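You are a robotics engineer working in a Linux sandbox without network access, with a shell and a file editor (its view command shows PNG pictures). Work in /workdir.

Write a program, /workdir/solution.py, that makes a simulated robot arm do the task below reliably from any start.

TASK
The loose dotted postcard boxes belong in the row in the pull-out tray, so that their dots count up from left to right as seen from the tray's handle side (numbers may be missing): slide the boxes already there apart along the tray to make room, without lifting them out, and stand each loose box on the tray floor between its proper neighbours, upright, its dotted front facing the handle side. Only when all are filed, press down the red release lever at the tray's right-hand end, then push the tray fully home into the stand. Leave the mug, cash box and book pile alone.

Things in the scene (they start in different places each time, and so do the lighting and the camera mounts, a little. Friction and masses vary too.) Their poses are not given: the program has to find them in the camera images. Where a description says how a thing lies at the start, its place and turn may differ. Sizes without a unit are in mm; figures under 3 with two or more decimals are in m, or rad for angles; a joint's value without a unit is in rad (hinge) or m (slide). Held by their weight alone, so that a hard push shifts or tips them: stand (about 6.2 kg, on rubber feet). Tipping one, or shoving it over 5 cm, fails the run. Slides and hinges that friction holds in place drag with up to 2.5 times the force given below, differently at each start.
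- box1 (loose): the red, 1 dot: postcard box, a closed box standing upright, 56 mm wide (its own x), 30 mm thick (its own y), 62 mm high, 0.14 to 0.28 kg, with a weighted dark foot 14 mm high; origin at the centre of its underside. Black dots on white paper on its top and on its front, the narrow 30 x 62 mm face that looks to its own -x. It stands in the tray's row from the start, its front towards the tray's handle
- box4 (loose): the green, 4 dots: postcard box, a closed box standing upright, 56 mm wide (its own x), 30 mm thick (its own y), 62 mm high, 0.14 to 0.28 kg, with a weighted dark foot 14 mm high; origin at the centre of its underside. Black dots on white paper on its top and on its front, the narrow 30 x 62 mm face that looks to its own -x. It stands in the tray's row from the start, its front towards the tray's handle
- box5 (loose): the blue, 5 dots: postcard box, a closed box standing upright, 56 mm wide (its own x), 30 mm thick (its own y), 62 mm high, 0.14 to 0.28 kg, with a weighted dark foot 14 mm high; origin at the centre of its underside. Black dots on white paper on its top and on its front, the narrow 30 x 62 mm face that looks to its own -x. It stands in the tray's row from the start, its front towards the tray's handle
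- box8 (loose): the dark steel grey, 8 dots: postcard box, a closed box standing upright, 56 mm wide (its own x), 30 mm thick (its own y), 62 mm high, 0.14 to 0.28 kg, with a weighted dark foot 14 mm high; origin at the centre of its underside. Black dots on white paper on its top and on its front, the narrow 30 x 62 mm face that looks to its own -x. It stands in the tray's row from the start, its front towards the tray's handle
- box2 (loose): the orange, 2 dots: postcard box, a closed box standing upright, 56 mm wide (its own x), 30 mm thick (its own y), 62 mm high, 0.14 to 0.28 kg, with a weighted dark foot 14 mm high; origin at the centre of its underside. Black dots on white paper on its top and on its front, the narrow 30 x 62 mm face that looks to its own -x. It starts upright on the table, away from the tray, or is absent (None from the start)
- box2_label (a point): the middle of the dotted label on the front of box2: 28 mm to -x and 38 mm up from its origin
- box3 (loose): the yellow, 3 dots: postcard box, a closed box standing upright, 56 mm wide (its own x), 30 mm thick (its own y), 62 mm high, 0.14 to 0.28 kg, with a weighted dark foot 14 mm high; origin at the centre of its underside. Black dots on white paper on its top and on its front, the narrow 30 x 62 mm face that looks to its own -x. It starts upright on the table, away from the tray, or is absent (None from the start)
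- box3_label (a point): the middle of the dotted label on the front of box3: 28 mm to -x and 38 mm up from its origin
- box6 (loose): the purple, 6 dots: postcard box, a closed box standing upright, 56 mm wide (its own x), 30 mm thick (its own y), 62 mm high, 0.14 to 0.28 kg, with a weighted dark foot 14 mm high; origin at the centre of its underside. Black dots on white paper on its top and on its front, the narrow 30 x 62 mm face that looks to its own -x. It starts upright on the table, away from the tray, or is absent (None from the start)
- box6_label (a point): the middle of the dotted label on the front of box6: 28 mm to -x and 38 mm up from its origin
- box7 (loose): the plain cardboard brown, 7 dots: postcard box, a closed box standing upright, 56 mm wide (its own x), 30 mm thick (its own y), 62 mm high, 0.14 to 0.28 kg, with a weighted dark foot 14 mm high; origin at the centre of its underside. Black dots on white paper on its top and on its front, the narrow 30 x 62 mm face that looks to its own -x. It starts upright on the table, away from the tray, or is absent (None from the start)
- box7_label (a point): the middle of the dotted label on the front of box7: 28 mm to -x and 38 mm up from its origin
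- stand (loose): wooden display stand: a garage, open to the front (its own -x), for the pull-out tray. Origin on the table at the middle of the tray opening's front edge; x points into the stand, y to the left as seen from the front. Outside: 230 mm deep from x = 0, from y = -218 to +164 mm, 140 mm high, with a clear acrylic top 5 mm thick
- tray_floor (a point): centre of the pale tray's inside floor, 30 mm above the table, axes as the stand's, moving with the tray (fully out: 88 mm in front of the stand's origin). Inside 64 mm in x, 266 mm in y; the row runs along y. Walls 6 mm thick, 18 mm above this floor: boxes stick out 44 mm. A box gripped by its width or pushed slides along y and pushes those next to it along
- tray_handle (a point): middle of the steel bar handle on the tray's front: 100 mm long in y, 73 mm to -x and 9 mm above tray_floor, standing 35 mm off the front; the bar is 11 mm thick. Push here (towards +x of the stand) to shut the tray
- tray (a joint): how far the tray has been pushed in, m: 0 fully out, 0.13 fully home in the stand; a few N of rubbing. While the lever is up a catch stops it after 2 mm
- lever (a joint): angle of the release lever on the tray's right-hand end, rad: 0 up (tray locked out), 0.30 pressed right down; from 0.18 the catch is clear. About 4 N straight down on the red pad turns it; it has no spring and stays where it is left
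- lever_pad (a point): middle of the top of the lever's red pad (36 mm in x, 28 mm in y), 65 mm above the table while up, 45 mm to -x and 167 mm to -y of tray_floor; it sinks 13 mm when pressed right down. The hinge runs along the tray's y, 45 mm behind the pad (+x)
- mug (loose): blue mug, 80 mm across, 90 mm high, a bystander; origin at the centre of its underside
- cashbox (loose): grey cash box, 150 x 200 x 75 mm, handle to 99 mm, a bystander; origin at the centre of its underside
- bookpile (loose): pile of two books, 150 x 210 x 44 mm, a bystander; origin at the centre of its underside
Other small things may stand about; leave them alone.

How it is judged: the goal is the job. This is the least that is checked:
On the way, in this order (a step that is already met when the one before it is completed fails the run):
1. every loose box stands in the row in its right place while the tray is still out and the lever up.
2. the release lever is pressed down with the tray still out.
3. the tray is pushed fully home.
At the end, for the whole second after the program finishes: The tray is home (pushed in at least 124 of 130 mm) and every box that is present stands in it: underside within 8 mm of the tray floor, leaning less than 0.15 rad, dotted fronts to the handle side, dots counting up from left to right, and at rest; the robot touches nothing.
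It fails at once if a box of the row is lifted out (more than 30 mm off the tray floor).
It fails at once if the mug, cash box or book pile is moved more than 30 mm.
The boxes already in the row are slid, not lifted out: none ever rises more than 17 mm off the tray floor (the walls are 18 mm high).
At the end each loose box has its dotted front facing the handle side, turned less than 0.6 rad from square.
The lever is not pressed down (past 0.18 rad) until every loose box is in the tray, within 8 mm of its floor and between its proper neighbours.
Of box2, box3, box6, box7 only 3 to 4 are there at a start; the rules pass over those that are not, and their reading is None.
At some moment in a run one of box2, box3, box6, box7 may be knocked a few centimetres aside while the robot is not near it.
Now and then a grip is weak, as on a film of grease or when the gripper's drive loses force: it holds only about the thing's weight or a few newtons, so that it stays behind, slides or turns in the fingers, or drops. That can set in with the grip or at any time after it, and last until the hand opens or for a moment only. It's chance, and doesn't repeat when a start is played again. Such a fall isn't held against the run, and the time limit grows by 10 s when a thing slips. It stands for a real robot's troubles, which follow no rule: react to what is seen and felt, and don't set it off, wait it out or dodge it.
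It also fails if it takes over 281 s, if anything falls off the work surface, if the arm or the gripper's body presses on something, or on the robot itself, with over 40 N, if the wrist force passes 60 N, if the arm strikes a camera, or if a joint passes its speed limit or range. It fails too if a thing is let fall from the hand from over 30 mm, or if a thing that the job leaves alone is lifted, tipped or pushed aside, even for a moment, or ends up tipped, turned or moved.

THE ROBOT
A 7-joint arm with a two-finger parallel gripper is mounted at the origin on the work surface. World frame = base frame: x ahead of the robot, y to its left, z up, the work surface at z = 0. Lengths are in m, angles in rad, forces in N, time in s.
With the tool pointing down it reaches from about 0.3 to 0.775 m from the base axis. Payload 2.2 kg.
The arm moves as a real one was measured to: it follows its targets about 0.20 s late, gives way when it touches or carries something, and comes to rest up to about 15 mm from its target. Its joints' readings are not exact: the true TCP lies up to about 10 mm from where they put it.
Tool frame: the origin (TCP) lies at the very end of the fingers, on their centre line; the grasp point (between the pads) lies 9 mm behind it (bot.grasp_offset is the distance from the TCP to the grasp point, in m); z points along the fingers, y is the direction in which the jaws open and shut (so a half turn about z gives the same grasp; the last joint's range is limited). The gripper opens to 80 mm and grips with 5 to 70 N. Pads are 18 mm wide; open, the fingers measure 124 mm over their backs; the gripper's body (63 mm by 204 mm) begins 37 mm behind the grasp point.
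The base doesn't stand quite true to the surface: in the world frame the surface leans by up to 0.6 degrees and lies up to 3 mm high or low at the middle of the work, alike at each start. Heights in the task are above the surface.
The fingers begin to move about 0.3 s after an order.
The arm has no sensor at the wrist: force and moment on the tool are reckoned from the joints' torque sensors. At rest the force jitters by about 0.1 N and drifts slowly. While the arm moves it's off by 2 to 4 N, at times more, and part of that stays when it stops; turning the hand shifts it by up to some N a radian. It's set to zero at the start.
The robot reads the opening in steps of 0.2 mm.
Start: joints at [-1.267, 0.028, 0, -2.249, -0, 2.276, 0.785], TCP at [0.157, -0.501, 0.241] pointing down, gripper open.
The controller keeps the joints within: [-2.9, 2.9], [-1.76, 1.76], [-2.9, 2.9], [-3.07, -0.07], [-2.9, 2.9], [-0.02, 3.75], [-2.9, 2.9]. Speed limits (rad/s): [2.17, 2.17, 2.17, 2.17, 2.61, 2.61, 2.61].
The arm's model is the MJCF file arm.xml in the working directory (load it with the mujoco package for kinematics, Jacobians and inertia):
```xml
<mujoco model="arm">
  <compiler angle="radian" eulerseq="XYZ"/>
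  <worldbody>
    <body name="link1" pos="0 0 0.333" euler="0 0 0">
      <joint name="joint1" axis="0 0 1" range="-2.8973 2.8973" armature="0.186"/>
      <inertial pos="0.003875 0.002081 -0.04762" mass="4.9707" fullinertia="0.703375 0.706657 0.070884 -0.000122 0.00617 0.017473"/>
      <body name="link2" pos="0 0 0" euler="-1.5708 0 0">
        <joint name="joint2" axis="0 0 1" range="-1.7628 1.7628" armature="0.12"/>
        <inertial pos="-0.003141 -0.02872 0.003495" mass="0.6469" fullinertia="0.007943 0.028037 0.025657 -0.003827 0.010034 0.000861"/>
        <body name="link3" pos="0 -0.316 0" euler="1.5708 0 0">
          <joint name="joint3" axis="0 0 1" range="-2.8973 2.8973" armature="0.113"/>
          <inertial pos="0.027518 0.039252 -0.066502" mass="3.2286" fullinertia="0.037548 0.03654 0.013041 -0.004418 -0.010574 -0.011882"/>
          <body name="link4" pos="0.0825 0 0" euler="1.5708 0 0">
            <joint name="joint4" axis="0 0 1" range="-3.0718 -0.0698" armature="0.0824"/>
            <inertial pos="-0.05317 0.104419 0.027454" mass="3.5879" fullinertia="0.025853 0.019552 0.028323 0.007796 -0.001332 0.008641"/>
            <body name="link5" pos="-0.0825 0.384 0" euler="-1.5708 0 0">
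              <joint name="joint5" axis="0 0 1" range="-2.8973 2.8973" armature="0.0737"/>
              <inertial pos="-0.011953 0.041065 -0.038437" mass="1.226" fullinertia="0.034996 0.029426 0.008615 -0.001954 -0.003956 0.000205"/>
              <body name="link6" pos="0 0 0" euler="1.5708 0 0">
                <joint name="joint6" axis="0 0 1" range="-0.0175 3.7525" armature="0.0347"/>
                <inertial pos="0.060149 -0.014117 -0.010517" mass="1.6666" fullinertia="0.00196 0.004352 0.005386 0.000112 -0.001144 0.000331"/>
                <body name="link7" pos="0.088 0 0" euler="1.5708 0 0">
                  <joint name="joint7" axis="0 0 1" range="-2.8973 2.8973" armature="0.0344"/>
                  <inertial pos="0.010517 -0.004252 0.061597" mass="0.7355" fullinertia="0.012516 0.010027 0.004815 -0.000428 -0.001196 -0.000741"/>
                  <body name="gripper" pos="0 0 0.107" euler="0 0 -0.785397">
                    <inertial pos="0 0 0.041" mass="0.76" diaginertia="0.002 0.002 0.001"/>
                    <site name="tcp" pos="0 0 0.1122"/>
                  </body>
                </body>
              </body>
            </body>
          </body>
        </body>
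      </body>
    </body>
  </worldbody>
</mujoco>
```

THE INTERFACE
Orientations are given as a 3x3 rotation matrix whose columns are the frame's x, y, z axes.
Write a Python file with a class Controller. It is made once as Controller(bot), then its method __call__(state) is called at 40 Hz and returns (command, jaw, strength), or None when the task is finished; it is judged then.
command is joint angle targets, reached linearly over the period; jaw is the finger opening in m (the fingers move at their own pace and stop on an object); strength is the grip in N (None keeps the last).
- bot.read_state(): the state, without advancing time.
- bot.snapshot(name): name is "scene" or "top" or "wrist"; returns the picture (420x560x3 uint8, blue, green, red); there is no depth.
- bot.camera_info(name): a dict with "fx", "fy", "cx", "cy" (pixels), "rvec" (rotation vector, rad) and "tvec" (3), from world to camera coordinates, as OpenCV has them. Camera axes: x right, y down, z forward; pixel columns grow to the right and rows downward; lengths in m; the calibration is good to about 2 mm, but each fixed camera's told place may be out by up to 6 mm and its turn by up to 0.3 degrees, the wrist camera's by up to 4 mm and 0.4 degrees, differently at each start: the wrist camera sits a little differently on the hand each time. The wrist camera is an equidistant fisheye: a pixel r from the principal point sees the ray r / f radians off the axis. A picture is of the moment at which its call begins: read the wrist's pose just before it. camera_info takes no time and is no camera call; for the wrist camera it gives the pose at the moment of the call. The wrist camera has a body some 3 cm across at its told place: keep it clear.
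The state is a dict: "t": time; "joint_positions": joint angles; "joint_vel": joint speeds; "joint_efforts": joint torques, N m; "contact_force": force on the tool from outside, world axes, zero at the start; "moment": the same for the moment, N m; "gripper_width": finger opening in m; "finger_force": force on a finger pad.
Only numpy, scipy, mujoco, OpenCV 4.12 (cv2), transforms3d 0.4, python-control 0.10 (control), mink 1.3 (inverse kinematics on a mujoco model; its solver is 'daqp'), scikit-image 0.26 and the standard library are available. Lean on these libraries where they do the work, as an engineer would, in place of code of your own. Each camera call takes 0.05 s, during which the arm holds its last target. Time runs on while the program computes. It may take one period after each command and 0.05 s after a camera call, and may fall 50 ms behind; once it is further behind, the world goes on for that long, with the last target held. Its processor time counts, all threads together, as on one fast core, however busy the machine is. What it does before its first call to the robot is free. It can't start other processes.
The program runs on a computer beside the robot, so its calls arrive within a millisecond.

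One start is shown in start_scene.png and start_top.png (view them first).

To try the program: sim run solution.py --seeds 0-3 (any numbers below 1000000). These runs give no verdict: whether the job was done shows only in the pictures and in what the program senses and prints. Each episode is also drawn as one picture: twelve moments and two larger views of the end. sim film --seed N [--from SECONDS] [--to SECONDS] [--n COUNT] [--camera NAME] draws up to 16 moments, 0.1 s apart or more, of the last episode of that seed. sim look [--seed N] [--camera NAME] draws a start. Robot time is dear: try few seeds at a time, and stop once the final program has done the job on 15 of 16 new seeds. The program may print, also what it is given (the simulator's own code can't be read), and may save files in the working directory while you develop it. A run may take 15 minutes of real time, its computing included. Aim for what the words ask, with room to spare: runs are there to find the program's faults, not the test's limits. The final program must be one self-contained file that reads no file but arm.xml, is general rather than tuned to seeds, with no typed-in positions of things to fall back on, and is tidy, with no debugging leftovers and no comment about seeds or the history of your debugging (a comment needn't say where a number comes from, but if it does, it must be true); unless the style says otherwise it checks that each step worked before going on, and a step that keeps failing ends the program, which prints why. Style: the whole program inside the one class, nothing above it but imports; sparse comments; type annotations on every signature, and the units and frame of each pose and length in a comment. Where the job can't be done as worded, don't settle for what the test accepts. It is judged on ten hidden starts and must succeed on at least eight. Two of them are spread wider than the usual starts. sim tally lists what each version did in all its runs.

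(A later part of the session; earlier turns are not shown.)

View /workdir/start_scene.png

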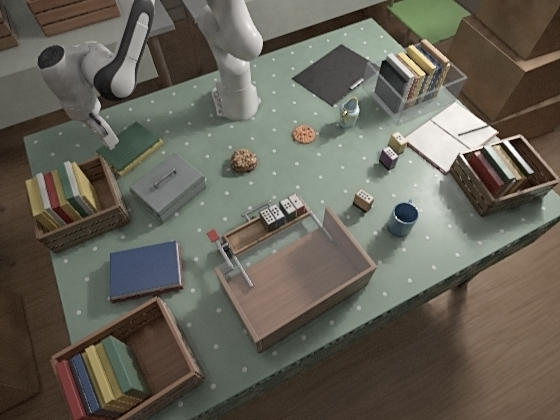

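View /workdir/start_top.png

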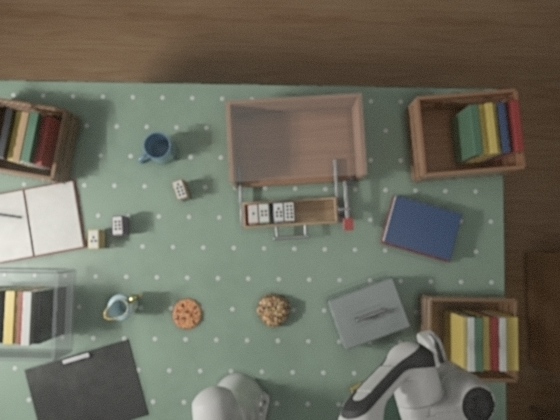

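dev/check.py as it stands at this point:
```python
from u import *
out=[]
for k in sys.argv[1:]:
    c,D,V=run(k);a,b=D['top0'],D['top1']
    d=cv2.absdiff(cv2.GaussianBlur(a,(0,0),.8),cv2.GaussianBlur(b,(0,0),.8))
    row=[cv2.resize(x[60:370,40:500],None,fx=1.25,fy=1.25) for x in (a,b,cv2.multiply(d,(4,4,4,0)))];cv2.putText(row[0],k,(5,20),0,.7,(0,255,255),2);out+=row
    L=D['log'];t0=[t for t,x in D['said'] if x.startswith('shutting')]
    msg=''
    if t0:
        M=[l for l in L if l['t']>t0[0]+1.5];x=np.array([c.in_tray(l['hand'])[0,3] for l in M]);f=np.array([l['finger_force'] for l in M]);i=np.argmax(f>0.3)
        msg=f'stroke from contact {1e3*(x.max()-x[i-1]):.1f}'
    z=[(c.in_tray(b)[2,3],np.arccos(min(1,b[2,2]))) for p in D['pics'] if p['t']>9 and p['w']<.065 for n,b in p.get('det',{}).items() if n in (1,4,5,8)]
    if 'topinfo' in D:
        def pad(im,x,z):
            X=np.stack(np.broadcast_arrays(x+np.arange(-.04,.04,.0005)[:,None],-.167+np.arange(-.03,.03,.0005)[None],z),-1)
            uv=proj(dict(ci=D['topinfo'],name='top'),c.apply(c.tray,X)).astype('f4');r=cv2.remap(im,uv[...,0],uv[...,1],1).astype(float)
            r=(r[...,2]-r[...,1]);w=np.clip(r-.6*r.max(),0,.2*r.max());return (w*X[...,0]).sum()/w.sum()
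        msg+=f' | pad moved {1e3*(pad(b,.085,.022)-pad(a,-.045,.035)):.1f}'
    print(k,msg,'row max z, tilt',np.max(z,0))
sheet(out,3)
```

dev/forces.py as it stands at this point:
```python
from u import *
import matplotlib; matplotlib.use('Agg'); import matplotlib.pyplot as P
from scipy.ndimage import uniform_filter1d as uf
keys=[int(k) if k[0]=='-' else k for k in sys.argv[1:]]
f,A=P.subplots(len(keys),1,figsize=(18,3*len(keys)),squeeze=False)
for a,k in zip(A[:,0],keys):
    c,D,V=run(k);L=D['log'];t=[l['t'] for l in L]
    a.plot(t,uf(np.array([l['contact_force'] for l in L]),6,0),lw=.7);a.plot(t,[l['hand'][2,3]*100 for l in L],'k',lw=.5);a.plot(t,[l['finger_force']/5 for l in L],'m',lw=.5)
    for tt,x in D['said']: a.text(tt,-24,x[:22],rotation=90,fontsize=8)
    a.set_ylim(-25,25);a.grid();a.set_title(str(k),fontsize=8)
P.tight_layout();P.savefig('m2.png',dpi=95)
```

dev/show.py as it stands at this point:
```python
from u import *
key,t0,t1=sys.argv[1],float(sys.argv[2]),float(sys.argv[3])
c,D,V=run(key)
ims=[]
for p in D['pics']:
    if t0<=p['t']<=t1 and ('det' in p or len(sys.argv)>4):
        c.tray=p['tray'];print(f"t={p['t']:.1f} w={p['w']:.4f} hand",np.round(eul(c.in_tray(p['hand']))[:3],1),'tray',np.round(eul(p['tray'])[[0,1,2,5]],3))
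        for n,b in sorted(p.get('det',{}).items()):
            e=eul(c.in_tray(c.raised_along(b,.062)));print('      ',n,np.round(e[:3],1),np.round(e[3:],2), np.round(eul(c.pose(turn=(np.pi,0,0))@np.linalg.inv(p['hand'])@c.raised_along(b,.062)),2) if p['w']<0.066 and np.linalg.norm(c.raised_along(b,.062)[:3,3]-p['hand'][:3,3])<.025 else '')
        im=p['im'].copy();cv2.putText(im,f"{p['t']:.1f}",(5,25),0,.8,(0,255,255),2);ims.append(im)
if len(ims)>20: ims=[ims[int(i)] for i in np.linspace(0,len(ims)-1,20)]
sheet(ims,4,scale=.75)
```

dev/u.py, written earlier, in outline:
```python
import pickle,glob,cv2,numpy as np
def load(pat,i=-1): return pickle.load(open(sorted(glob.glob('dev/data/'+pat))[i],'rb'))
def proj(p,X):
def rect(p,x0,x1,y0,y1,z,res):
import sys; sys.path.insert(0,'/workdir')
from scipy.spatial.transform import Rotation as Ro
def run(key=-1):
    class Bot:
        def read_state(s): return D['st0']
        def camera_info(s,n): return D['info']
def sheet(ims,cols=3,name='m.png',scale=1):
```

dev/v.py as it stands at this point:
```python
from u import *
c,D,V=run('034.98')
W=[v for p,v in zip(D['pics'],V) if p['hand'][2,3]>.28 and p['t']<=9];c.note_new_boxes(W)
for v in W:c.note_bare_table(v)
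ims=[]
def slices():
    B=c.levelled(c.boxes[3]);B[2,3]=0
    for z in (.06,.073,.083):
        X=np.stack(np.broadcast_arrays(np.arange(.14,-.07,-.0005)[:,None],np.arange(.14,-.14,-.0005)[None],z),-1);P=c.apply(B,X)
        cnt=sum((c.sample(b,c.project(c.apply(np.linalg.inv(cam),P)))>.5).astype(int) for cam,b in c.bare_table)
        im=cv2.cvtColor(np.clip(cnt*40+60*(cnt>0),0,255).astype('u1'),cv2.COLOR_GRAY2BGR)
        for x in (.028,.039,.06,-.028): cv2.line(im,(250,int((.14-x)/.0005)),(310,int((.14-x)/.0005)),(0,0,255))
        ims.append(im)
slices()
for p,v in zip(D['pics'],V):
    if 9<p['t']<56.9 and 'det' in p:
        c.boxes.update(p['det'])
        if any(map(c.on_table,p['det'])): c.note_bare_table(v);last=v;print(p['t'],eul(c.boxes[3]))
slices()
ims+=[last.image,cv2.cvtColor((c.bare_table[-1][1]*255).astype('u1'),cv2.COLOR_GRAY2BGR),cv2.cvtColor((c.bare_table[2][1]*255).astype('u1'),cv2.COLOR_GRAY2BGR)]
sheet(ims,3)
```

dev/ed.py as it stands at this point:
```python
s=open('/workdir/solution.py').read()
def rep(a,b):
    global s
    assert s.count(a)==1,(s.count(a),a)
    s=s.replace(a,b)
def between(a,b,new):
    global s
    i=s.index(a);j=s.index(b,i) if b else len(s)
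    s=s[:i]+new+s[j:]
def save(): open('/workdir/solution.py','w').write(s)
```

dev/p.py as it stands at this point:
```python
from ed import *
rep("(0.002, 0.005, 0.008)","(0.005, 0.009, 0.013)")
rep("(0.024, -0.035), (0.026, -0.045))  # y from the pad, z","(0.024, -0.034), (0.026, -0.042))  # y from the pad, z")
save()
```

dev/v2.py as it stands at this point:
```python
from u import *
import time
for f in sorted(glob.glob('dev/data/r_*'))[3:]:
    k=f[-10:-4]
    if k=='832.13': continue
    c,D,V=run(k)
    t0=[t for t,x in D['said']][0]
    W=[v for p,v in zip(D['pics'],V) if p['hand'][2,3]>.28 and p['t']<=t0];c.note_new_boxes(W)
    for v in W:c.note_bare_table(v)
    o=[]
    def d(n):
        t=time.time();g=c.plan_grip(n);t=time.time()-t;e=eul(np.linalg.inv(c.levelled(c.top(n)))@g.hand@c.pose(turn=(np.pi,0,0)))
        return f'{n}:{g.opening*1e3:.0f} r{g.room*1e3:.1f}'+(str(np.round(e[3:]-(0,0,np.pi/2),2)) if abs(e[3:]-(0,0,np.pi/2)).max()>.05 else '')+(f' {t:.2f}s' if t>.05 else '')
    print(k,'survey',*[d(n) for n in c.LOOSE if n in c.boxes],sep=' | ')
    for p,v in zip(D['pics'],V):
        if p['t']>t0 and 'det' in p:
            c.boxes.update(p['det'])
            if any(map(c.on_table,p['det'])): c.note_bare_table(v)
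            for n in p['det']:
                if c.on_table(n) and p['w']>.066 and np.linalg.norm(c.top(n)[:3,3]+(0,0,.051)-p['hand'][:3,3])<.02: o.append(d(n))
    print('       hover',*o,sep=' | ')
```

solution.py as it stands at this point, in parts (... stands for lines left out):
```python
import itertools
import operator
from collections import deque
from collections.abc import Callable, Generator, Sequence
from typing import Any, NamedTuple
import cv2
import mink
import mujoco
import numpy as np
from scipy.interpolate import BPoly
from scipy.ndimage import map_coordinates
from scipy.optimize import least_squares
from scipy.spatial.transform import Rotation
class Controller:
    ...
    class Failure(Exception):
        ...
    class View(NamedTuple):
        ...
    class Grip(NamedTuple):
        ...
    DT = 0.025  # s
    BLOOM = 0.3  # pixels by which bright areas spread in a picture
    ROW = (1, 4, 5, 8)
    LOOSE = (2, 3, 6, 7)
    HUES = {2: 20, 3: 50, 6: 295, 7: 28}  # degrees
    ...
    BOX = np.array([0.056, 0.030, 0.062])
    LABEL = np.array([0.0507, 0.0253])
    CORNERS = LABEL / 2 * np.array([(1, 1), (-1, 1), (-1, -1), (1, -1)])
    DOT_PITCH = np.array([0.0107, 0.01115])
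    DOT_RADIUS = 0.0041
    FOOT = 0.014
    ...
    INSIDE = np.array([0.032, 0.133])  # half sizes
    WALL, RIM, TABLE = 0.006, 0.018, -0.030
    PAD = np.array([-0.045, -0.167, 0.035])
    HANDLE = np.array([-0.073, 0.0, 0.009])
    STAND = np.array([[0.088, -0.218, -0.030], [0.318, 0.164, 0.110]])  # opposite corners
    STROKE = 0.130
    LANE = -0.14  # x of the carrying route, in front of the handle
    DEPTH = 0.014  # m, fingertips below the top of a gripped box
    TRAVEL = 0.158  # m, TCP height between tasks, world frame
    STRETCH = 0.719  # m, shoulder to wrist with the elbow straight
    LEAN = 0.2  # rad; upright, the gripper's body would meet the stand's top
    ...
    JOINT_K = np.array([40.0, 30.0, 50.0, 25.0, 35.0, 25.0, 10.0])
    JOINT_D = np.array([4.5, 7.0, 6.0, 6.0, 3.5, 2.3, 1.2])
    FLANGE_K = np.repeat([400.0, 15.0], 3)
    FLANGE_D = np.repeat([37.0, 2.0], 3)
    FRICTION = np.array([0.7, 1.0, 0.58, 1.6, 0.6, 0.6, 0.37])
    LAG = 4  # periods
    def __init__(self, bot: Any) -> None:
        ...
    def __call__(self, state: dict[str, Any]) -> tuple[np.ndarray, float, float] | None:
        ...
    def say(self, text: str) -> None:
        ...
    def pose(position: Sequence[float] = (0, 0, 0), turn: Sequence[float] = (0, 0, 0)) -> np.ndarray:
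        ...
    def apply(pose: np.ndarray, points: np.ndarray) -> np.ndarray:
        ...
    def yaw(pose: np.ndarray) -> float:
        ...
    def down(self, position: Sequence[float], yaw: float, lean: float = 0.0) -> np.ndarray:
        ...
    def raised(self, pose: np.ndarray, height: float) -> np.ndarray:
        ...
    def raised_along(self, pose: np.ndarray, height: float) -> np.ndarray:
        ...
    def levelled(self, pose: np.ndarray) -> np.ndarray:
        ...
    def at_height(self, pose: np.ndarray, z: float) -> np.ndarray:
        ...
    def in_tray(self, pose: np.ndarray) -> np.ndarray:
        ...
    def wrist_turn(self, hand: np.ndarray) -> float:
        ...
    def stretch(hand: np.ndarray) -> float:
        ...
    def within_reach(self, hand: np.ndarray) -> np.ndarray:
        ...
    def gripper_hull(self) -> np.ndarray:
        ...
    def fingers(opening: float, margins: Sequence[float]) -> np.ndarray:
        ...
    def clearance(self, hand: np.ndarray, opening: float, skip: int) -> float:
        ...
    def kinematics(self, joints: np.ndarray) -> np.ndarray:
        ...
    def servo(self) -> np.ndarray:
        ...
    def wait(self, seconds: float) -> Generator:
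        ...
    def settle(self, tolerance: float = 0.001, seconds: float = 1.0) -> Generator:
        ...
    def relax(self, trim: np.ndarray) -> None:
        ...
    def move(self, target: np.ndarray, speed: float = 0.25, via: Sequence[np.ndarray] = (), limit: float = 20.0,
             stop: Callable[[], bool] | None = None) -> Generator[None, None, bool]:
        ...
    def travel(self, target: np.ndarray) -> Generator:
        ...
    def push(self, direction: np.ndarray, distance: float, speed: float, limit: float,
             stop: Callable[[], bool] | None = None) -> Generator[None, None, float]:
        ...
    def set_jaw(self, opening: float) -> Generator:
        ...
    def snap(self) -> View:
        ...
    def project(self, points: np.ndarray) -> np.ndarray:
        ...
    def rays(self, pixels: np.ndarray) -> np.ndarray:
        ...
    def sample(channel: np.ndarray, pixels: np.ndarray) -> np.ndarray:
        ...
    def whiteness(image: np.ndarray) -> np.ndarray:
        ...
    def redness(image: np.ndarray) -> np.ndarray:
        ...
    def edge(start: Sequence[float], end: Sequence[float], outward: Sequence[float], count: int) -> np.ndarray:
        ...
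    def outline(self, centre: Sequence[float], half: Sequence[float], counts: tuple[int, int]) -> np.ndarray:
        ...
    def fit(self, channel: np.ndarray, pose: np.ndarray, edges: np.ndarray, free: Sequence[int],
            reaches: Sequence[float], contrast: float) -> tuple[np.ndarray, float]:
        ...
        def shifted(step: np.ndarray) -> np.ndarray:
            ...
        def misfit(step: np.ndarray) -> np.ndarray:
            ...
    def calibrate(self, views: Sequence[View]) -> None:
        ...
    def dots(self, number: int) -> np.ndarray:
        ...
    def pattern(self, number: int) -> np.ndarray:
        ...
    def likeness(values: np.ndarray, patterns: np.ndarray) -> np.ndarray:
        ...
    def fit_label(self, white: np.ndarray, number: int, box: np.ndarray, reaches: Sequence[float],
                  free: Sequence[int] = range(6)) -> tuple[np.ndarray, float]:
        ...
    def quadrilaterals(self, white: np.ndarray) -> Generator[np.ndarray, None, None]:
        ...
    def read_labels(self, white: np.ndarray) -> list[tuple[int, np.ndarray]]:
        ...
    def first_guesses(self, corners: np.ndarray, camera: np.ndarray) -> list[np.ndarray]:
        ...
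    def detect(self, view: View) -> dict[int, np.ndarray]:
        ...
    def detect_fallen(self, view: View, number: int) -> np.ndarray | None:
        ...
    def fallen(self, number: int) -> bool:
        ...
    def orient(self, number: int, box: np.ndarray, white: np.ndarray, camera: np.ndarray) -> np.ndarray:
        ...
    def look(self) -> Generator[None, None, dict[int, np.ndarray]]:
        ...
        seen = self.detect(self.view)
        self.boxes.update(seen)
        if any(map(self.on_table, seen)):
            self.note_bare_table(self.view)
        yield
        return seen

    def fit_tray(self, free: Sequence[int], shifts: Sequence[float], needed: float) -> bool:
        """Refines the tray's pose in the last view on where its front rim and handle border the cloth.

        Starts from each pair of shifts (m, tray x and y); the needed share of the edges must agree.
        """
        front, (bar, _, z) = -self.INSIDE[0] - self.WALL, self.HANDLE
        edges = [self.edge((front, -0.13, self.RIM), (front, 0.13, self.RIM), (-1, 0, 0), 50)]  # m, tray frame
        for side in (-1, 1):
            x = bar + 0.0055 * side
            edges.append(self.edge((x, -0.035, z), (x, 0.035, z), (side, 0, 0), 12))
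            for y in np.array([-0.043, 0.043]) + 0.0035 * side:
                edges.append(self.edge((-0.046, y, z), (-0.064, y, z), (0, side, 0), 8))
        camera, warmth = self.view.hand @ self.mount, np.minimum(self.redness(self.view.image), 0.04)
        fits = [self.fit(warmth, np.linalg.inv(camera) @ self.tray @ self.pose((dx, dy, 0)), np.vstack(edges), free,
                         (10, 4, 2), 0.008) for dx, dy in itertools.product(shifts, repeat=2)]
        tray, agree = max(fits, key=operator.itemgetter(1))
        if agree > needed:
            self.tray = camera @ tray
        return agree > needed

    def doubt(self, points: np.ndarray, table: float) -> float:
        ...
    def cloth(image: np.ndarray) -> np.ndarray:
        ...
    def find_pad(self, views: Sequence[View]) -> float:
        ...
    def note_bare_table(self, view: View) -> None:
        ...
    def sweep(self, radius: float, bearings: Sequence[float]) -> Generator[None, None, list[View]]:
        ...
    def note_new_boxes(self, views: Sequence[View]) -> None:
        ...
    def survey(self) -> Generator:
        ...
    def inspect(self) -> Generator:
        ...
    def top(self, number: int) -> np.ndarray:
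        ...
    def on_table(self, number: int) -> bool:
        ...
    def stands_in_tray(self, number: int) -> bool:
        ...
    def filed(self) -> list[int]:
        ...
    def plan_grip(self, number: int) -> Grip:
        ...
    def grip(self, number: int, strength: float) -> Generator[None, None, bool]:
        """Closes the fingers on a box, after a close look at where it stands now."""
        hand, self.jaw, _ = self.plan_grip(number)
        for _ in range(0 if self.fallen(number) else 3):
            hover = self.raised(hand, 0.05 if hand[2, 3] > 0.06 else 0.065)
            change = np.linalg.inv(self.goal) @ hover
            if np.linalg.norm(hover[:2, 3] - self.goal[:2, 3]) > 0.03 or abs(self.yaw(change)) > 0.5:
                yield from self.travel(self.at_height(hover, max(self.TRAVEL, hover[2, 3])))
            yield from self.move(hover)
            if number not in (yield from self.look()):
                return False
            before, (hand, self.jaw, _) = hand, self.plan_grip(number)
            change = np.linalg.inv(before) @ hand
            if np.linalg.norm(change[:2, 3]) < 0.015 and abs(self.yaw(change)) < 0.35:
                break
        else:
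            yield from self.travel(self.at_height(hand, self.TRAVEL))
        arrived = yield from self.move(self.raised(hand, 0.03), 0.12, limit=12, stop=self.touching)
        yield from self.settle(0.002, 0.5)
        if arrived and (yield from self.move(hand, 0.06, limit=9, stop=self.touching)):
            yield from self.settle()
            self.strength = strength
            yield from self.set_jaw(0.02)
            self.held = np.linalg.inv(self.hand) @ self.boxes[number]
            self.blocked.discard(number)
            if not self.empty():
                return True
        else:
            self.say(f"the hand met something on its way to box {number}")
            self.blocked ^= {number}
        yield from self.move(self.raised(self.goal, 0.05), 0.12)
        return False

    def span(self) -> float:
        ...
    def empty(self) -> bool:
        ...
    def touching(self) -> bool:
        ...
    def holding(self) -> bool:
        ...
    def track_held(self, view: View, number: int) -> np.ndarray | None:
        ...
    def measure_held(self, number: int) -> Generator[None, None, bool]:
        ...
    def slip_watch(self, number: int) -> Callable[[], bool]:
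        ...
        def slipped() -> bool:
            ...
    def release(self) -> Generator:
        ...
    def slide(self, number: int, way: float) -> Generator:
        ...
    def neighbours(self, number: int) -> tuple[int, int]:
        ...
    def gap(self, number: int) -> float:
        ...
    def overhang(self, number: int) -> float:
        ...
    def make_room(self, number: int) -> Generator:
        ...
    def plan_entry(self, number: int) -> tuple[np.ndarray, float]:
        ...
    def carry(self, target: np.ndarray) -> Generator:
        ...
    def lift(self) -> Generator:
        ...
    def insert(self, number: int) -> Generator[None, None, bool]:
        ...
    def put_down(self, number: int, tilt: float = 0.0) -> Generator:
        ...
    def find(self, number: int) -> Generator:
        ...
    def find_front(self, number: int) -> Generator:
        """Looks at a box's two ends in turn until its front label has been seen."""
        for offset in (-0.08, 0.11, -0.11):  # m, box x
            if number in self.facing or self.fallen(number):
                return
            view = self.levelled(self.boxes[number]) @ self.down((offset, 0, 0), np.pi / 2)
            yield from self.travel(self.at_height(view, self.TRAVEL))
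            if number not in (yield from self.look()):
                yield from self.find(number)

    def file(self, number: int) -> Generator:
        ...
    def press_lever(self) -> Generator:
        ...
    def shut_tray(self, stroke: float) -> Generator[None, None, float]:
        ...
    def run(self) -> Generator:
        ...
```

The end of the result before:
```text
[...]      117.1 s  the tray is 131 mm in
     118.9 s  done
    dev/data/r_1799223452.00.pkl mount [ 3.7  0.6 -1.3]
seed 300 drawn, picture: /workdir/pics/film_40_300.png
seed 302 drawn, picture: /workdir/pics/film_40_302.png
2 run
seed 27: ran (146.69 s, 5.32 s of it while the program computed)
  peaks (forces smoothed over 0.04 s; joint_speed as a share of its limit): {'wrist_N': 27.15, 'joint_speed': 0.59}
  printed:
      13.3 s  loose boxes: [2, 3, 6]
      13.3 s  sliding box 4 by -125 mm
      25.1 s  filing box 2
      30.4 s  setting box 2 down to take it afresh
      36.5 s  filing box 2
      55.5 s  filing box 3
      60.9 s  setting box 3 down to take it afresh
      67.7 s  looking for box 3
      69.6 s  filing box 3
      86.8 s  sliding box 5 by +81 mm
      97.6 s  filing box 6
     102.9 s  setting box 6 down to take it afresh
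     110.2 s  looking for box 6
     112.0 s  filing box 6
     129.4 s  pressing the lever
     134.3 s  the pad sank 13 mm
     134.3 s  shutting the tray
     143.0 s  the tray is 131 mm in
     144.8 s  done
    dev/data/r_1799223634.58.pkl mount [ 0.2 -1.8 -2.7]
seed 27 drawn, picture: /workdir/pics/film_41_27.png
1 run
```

```bash
cd /workdir && python dev/check.py 440.57 452.00 634.58; python dev/forces.py 440.57 452.00 634.58; cp m.png m3.png; python dev/show.py 634.58 25 72 | head -80
```

View /workdir/m3.png

View /workdir/m2.png

View /workdir/m.png

```text
440.57 stroke from contact 129.2 | pad moved 128.3 row max z, tilt [0.0027 0.0534]
452.00 stroke from contact 131.3 | pad moved 127.9 row max z, tilt [0.0021 0.0561]
634.58 stroke from contact 131.9 | pad moved 128.3 row max z, tilt [0.0017 0.0272]
t=27.8 w=0.0500 hand [-35.8 511.7  76.6] tray [ 532.007 -206.175   34.287   -0.046]
       2 [-41.4 510.2  26.6] [-0.    0.   -0.11] 
       3 [ 38.8 602.4  27.5] [0.   0.   0.44] 
t=36.5 w=0.0779 hand [-41.8 420.   55. ] tray [ 532.007 -206.175   34.287   -0.046]
       2 [-40.1 419.9  27.9] [ 0.  0. -0.] 
t=40.0 w=0.0779 hand [-40.  417.8  78.6] tray [ 532.007 -206.175   34.287   -0.046]
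       2 [-38.5 420.2  28.3] [ 0.    0.   -0.01] 
t=43.8 w=0.0558 hand [-38.1 418.4 123.1] tray [ 532.007 -206.175   34.287   -0.046]
       2 [-38.1 420.9 138.1] [-0.    0.   -0.02] [ 2.48  0.   14.98 -0.    0.   -1.58]
t=47.5 w=0.0558 hand [ -8.9  55.1 124.5] tray [ 532.007 -206.175   34.287   -0.046]
       1 [ -0.5 100.4  60.7] [ 0.  0. -0.] 
       2 [-12.3  57.4 138.9] [-0.01 -0.24  0.01] [ 2.33  0.05 14.79 -0.01 -0.02 -1.57]
t=50.9 w=0.0558 hand [-10.1  57.5  50.7] tray [ 530.896 -206.123   34.287   -0.046]
       1 [ -0.8 101.6  61.5] [-0.  0. -0.] 
       2 [-13.1  59.7  65.2] [-0.   -0.22  0.  ] [ 2.31  0.07 14.77 -0.01 -0.02 -1.57]
t=53.5 w=0.0779 hand [-9.9 68.2 90.7] tray [ 530.896 -206.123   34.287   -0.046]
       1 [  0.2 101.6  61.3] [-0.    0.   -0.01] 
       2 [ 0.8 71.  61.2] [-0.    0.   -0.02] 
t=55.2 w=0.0779 hand [ -4.2  39.9 201.3] tray [ 530.896 -206.123   34.287   -0.046]
       1 [ 1.8 99.  59.2] [-0.    0.   -0.01] 
       2 [ 2.3 68.4 58.5] [ 0.    0.   -0.01] 
       4 [  3.7 -55.4  61.6] [ 0.  0. -0.] 
       5 [  1.6 -85.2  62.6] [ 0.  0. -0.] 
       8 [   1.8 -116.4   62.2] [ 0.    0.   -0.01] 
t=58.5 w=0.0500 hand [ 38.2 601.5  78.8] tray [ 532.125 -206.235   34.2     -0.046]
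       3 [ 37.3 597.8  25.4] [0.   0.   0.44] 
t=67.6 w=0.0779 hand [  7.8 470.9  54.7] tray [ 532.125 -206.235   34.2     -0.046]
t=69.4 w=0.0779 hand [-23.9 473.3 187. ] tray [ 532.125 -206.235   34.2     -0.046]
       3 [ 13.9 469.9  22.9] [-0.  0.  0.] 
       6 [115.1 458.4  31.7] [-0.   0.  -0.1] 
t=71.9 w=0.0779 hand [ 13.  467.8  73.2] tray [ 532.125 -206.235   34.2     -0.046]
       3 [ 11.8 470.1  27. ] [ 0.  0. -0.] 
       6 [112.  459.1  32. ] [-0.    0.   -0.11]
```

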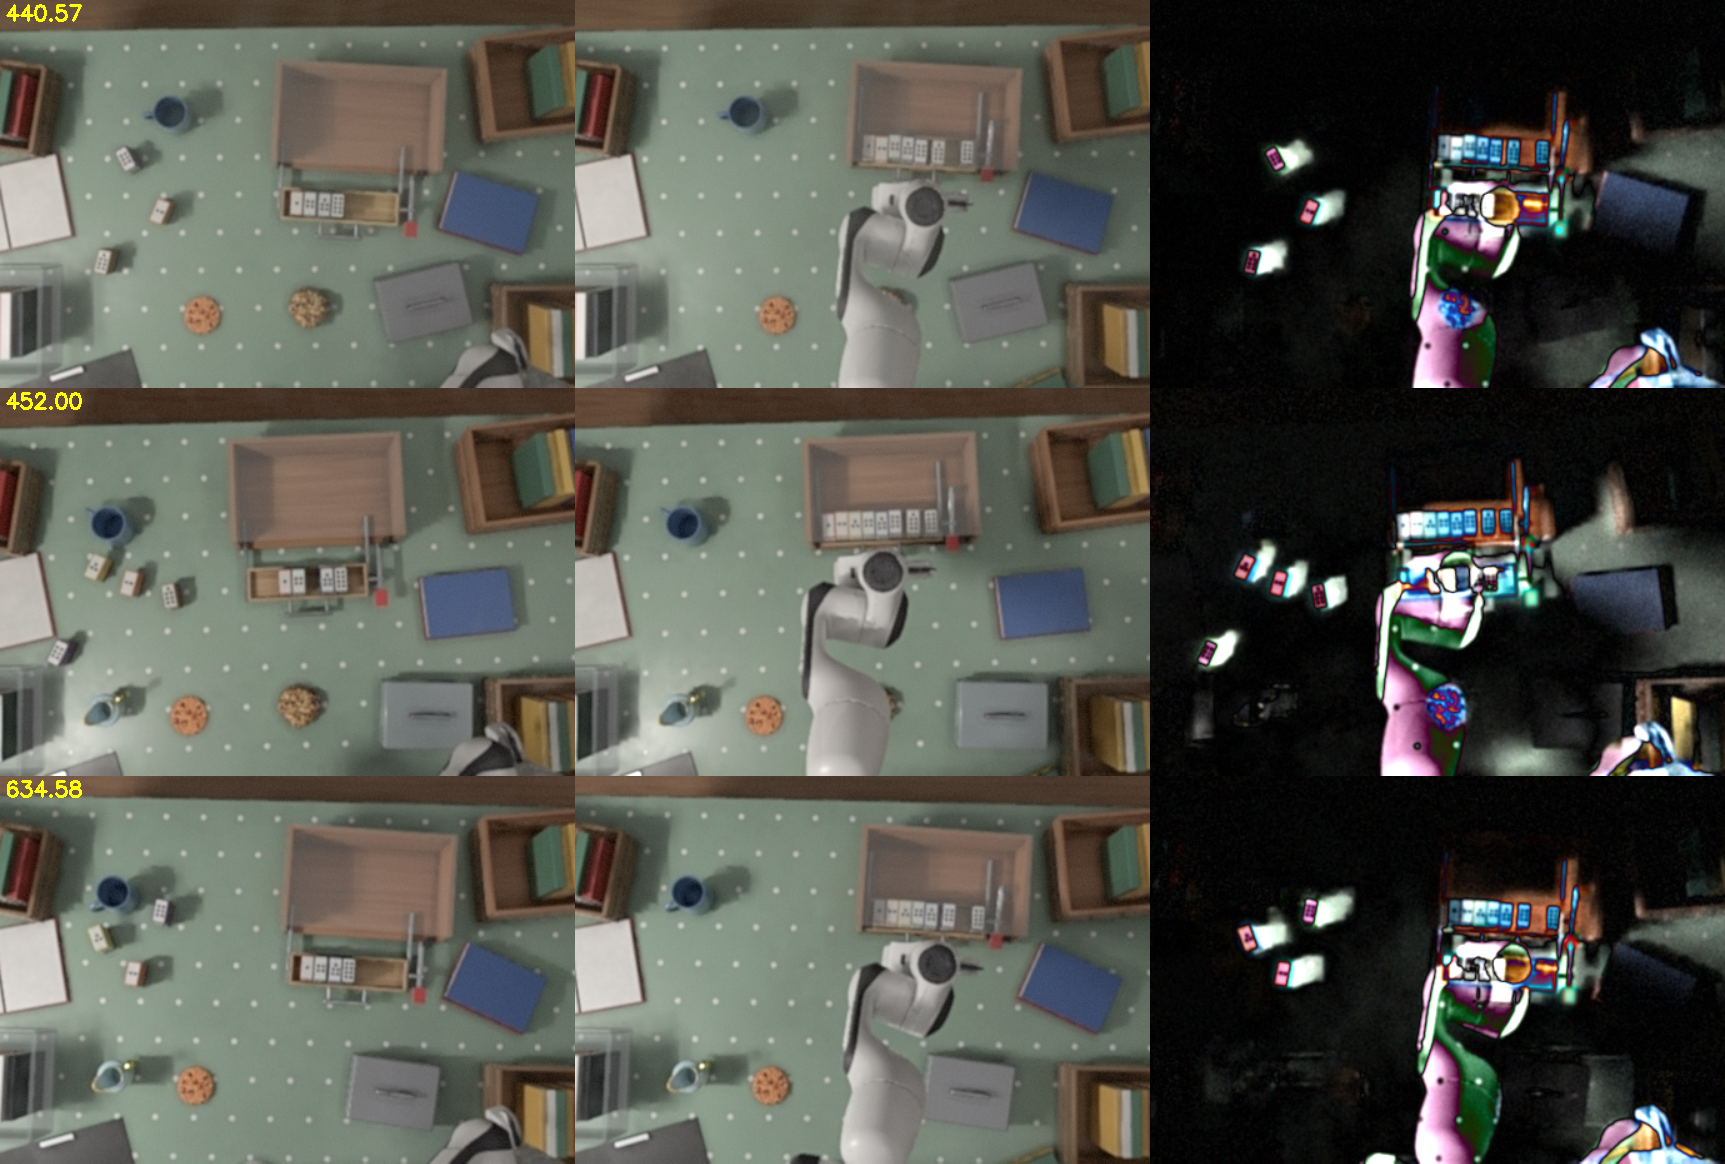

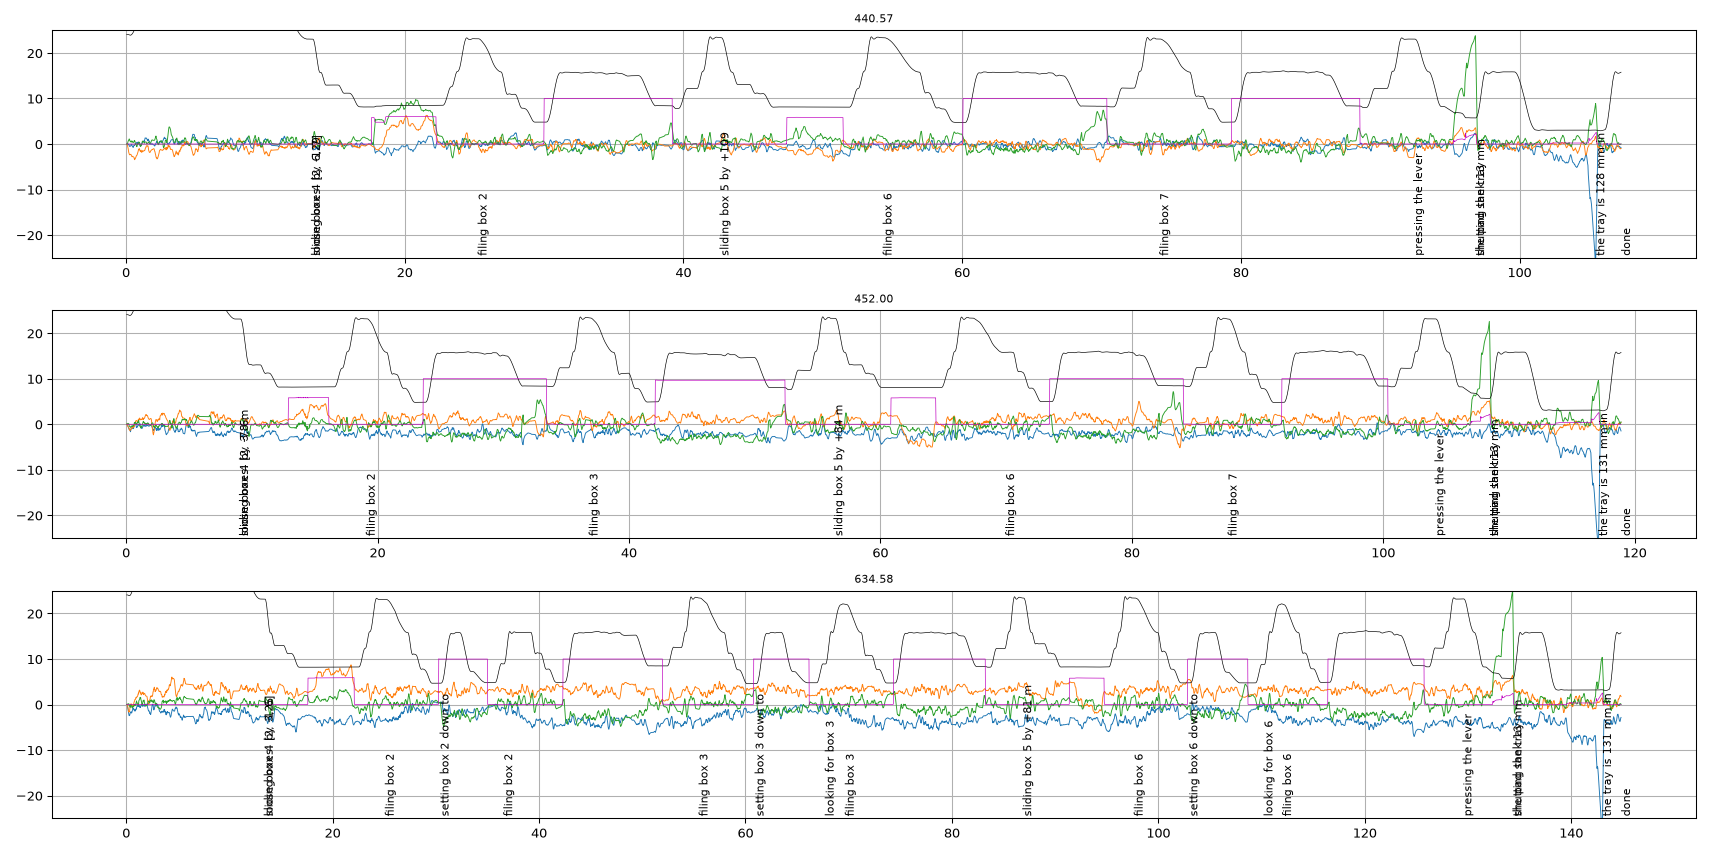

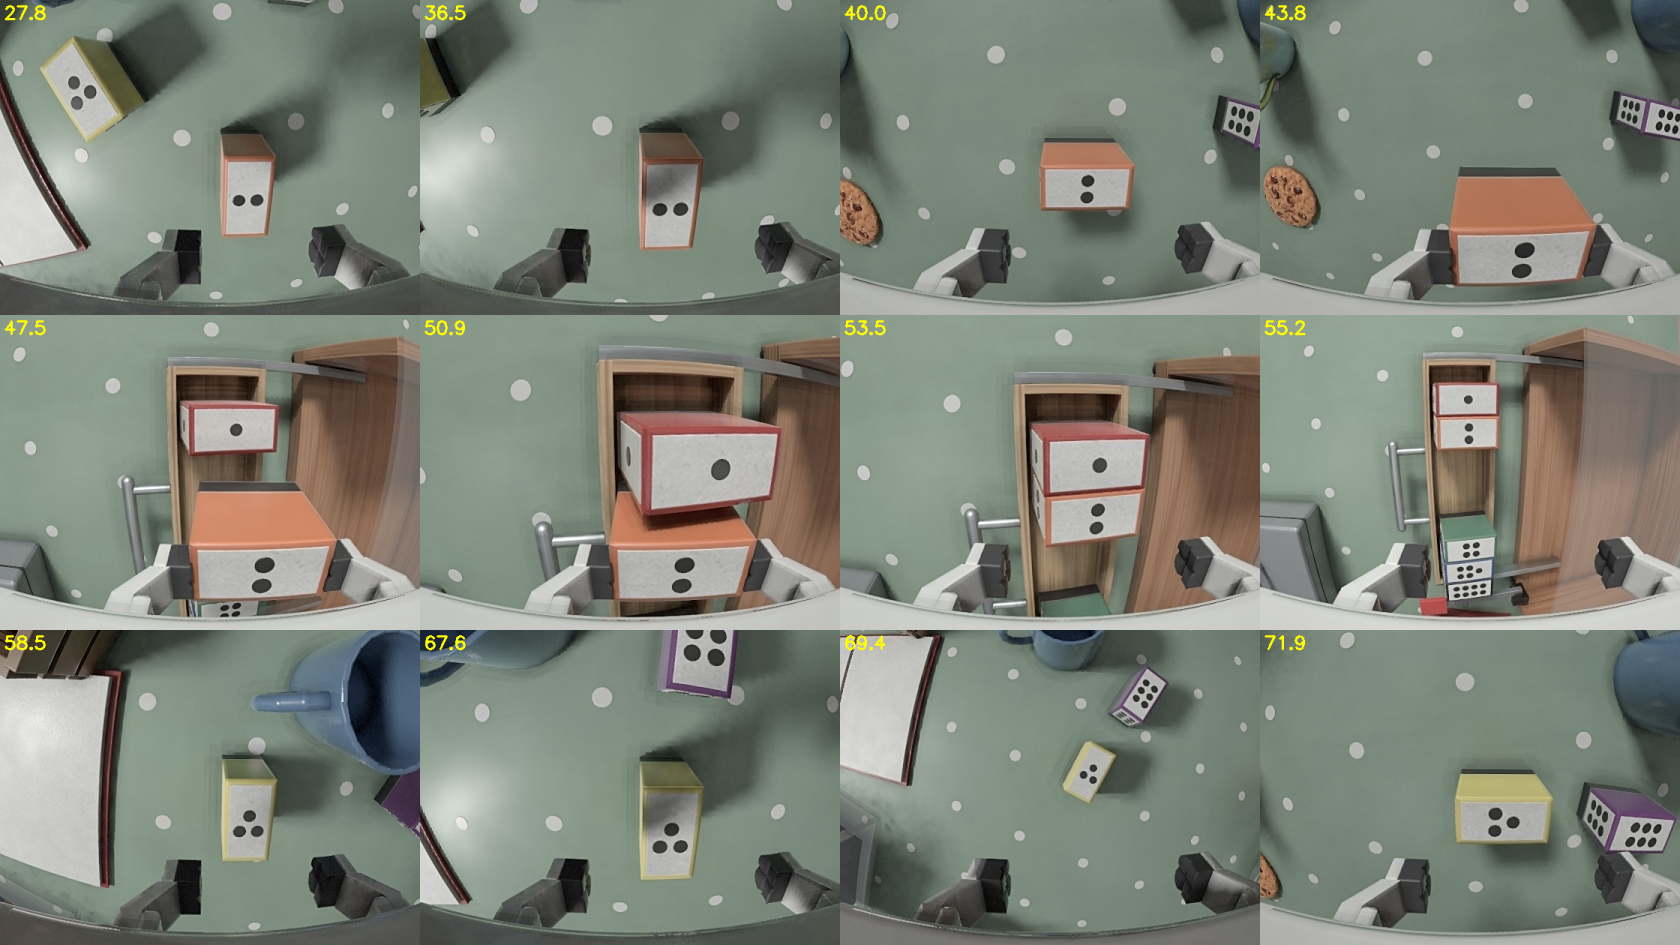

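```bash
cd /workdir && cat > dev/v.py <<'EOF'
from u import *
ims=[]
for f in sorted(glob.glob('dev/data/r_*'))[9:]:
    k=f[-10:-4]
    c,D,V=run(k)
    for i,(p,v) in enumerate(zip(D['pics'],V)):
        if 'det' not in p: continue
        cam=v.hand@c.mount
        for n in list(c.boxes):
            t=c.top(n)
            if n not in p['det'] and np.linalg.norm(t[:2,3]-v.hand[:2,3])<.02 and .02<v.hand[2,3]-t[2,3]<.09:
                b,a=c.fit_label(c.whiteness(v.image),n,np.linalg.inv(cam)@c.boxes[n],(12,5,2,1.5))
                nxt=[q['det'][n] for q in D['pics'][i:] if n in q.get('det',{})]
                print(k,round(p['t'],1),n,round(a,2),np.round(eul(cam@b),2),np.round(eul(nxt[0]),2) if nxt else '')
                im=v.image.copy();cv2.putText(im,f"{k} {p['t']:.1f} {n} {a:.2f}",(5,25),0,.8,(0,255,255),2);ims.append(im)
        c.boxes.update(p['det'])
sheet(ims[:20],4,scale=.7)
EOF
python dev/v.py
```

View /workdir/m.png

```text
Traceback (most recent call last):
  File "/workdir/dev/v.py", line 17, in <module>
    sheet(ims[:20],4,scale=.7)
    ~~~~~^^^^^^^^^^^^^^^^^^^^^
  File "/workdir/dev/u.py", line 27, in sheet
    ims=list(ims)+[ims[0]*0]*(-len(ims)%cols)
                   ~~~^^^
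IndexError: list index out of range
```

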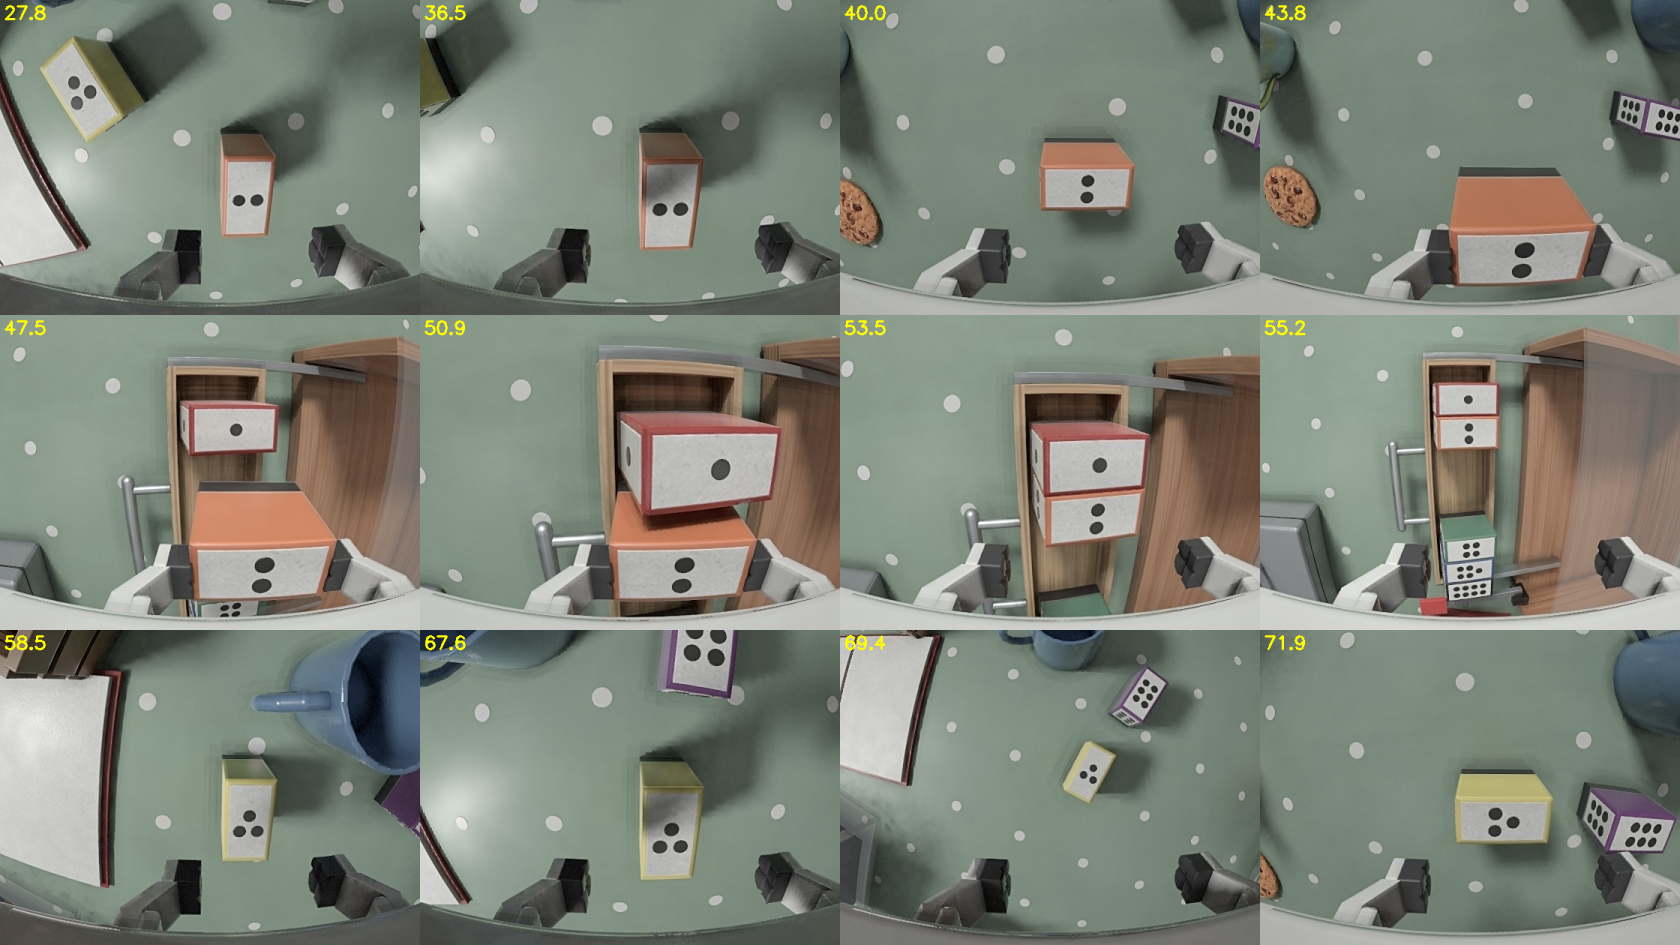

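```bash
cd /workdir && cat > dev/p.py <<'EOF'
from ed import *
rep('''    def fit_tray(self''','''    def spot(self, number: int) -> Generator[None, None, bool]:
        """Looks at one box; a label that a shadow crosses is followed from its last known pose."""
        if number in (yield from self.look()):
            return True
        camera = self.view.hand @ self.mount
        before = np.linalg.inv(camera) @ self.boxes[number]
        box, agree = self.fit_label(self.whiteness(self.view.image), number, before, (12, 5, 2, 1.5), (0, 1, 2, 5))
        if agree > 0.72:
            self.boxes[number] = camera @ box
        return agree > 0.72

    def fit_tray(self''')
rep('''            if number not in (yield from self.look()):
                return False''','''            if not (yield from self.spot(number)):
                return False''')
rep('''        if number not in (yield from self.look()):
            yield from self.find(number)
        if not self.on_table''','''        if not (yield from self.spot(number)):
            yield from self.find(number)
        if not self.on_table''')
save()
EOF
python dev/p.py; cat > dev/v.py <<'EOF'
from u import *
c,D,V=run('634.58');rng=np.random.default_rng(0)
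for t,n in ((67.6,3),(110.2,6)):
    i=np.argmin([abs(p['t']-t) for p in D['pics']]);v=V[i];cam=v.hand@c.mount
    nxt=[q['det'][n] for q in D['pics'][i:] if n in q.get('det',{})][1]
    for s in (0,.002,.002,.004,.004,.004,.008,.008,.015,.015,.03):
        pr=nxt@c.pose(rng.normal(size=3)*s*(1,1,.3),(0,0,rng.normal()*s*8))
        b,a=c.fit_label(c.whiteness(v.image),n,np.linalg.inv(cam)@pr,(12,5,2,1.5),(0,1,2,5))
        print(t,s,round(a,2),np.round(eul(np.linalg.inv(nxt)@cam@b),2))
EOF
python dev/v.py
```

```text
67.6 0 0.86 [-2.6   0.24 -0.69  0.    0.   -0.  ]
67.6 0.002 0.86 [-2.6   0.24 -0.69  0.    0.   -0.  ]
67.6 0.002 0.84 [-2.36  0.29 -0.38  0.    0.   -0.  ]
67.6 0.004 0.84 [-2.32  0.3  -0.34  0.    0.   -0.  ]
67.6 0.004 0.86 [-2.6   0.24 -0.69  0.    0.   -0.  ]
67.6 0.004 0.86 [-2.65  0.23 -0.75  0.    0.   -0.  ]
67.6 0.008 0.46 [17.89  4.89 16.12 -0.    0.    0.01]
67.6 0.008 0.84 [-2.36  0.29 -0.38 -0.    0.   -0.  ]
67.6 0.015 0.38 [-1.6   4.11  0.53  0.    0.    0.02]
67.6 0.015 0.38 [-12.23   0.29  -0.72  -0.     0.     0.  ]
67.6 0.03 0.27 [-28.54  42.5   20.43   0.     0.    -0.01]
110.2 0 0.9 [-1.21  0.02  0.19  0.    0.    0.01]
110.2 0.002 0.9 [-1.21  0.02  0.18 -0.    0.    0.  ]
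110.2 0.002 0.9 [-1.21  0.02  0.19  0.    0.    0.01]
110.2 0.004 0.9 [-1.21  0.02  0.18  0.    0.    0.  ]
110.2 0.004 0.9 [-1.21  0.02  0.18  0.    0.    0.01]
110.2 0.004 0.9 [-1.21  0.02  0.19  0.    0.    0.01]
110.2 0.008 0.17 [-15.9  -31.59 -38.74   0.     0.    -0.  ]
110.2 0.008 0.43 [10.32  1.06 14.39  0.    0.    0.  ]
110.2 0.015 0.2 [-16.    11.93 -16.14   0.     0.     0.39]
110.2 0.015 0.29 [-22.31 -20.78 -55.93   0.     0.     0.01]
110.2 0.03 0.1 [-46.35  17.27   5.82   0.     0.     0.31]
```

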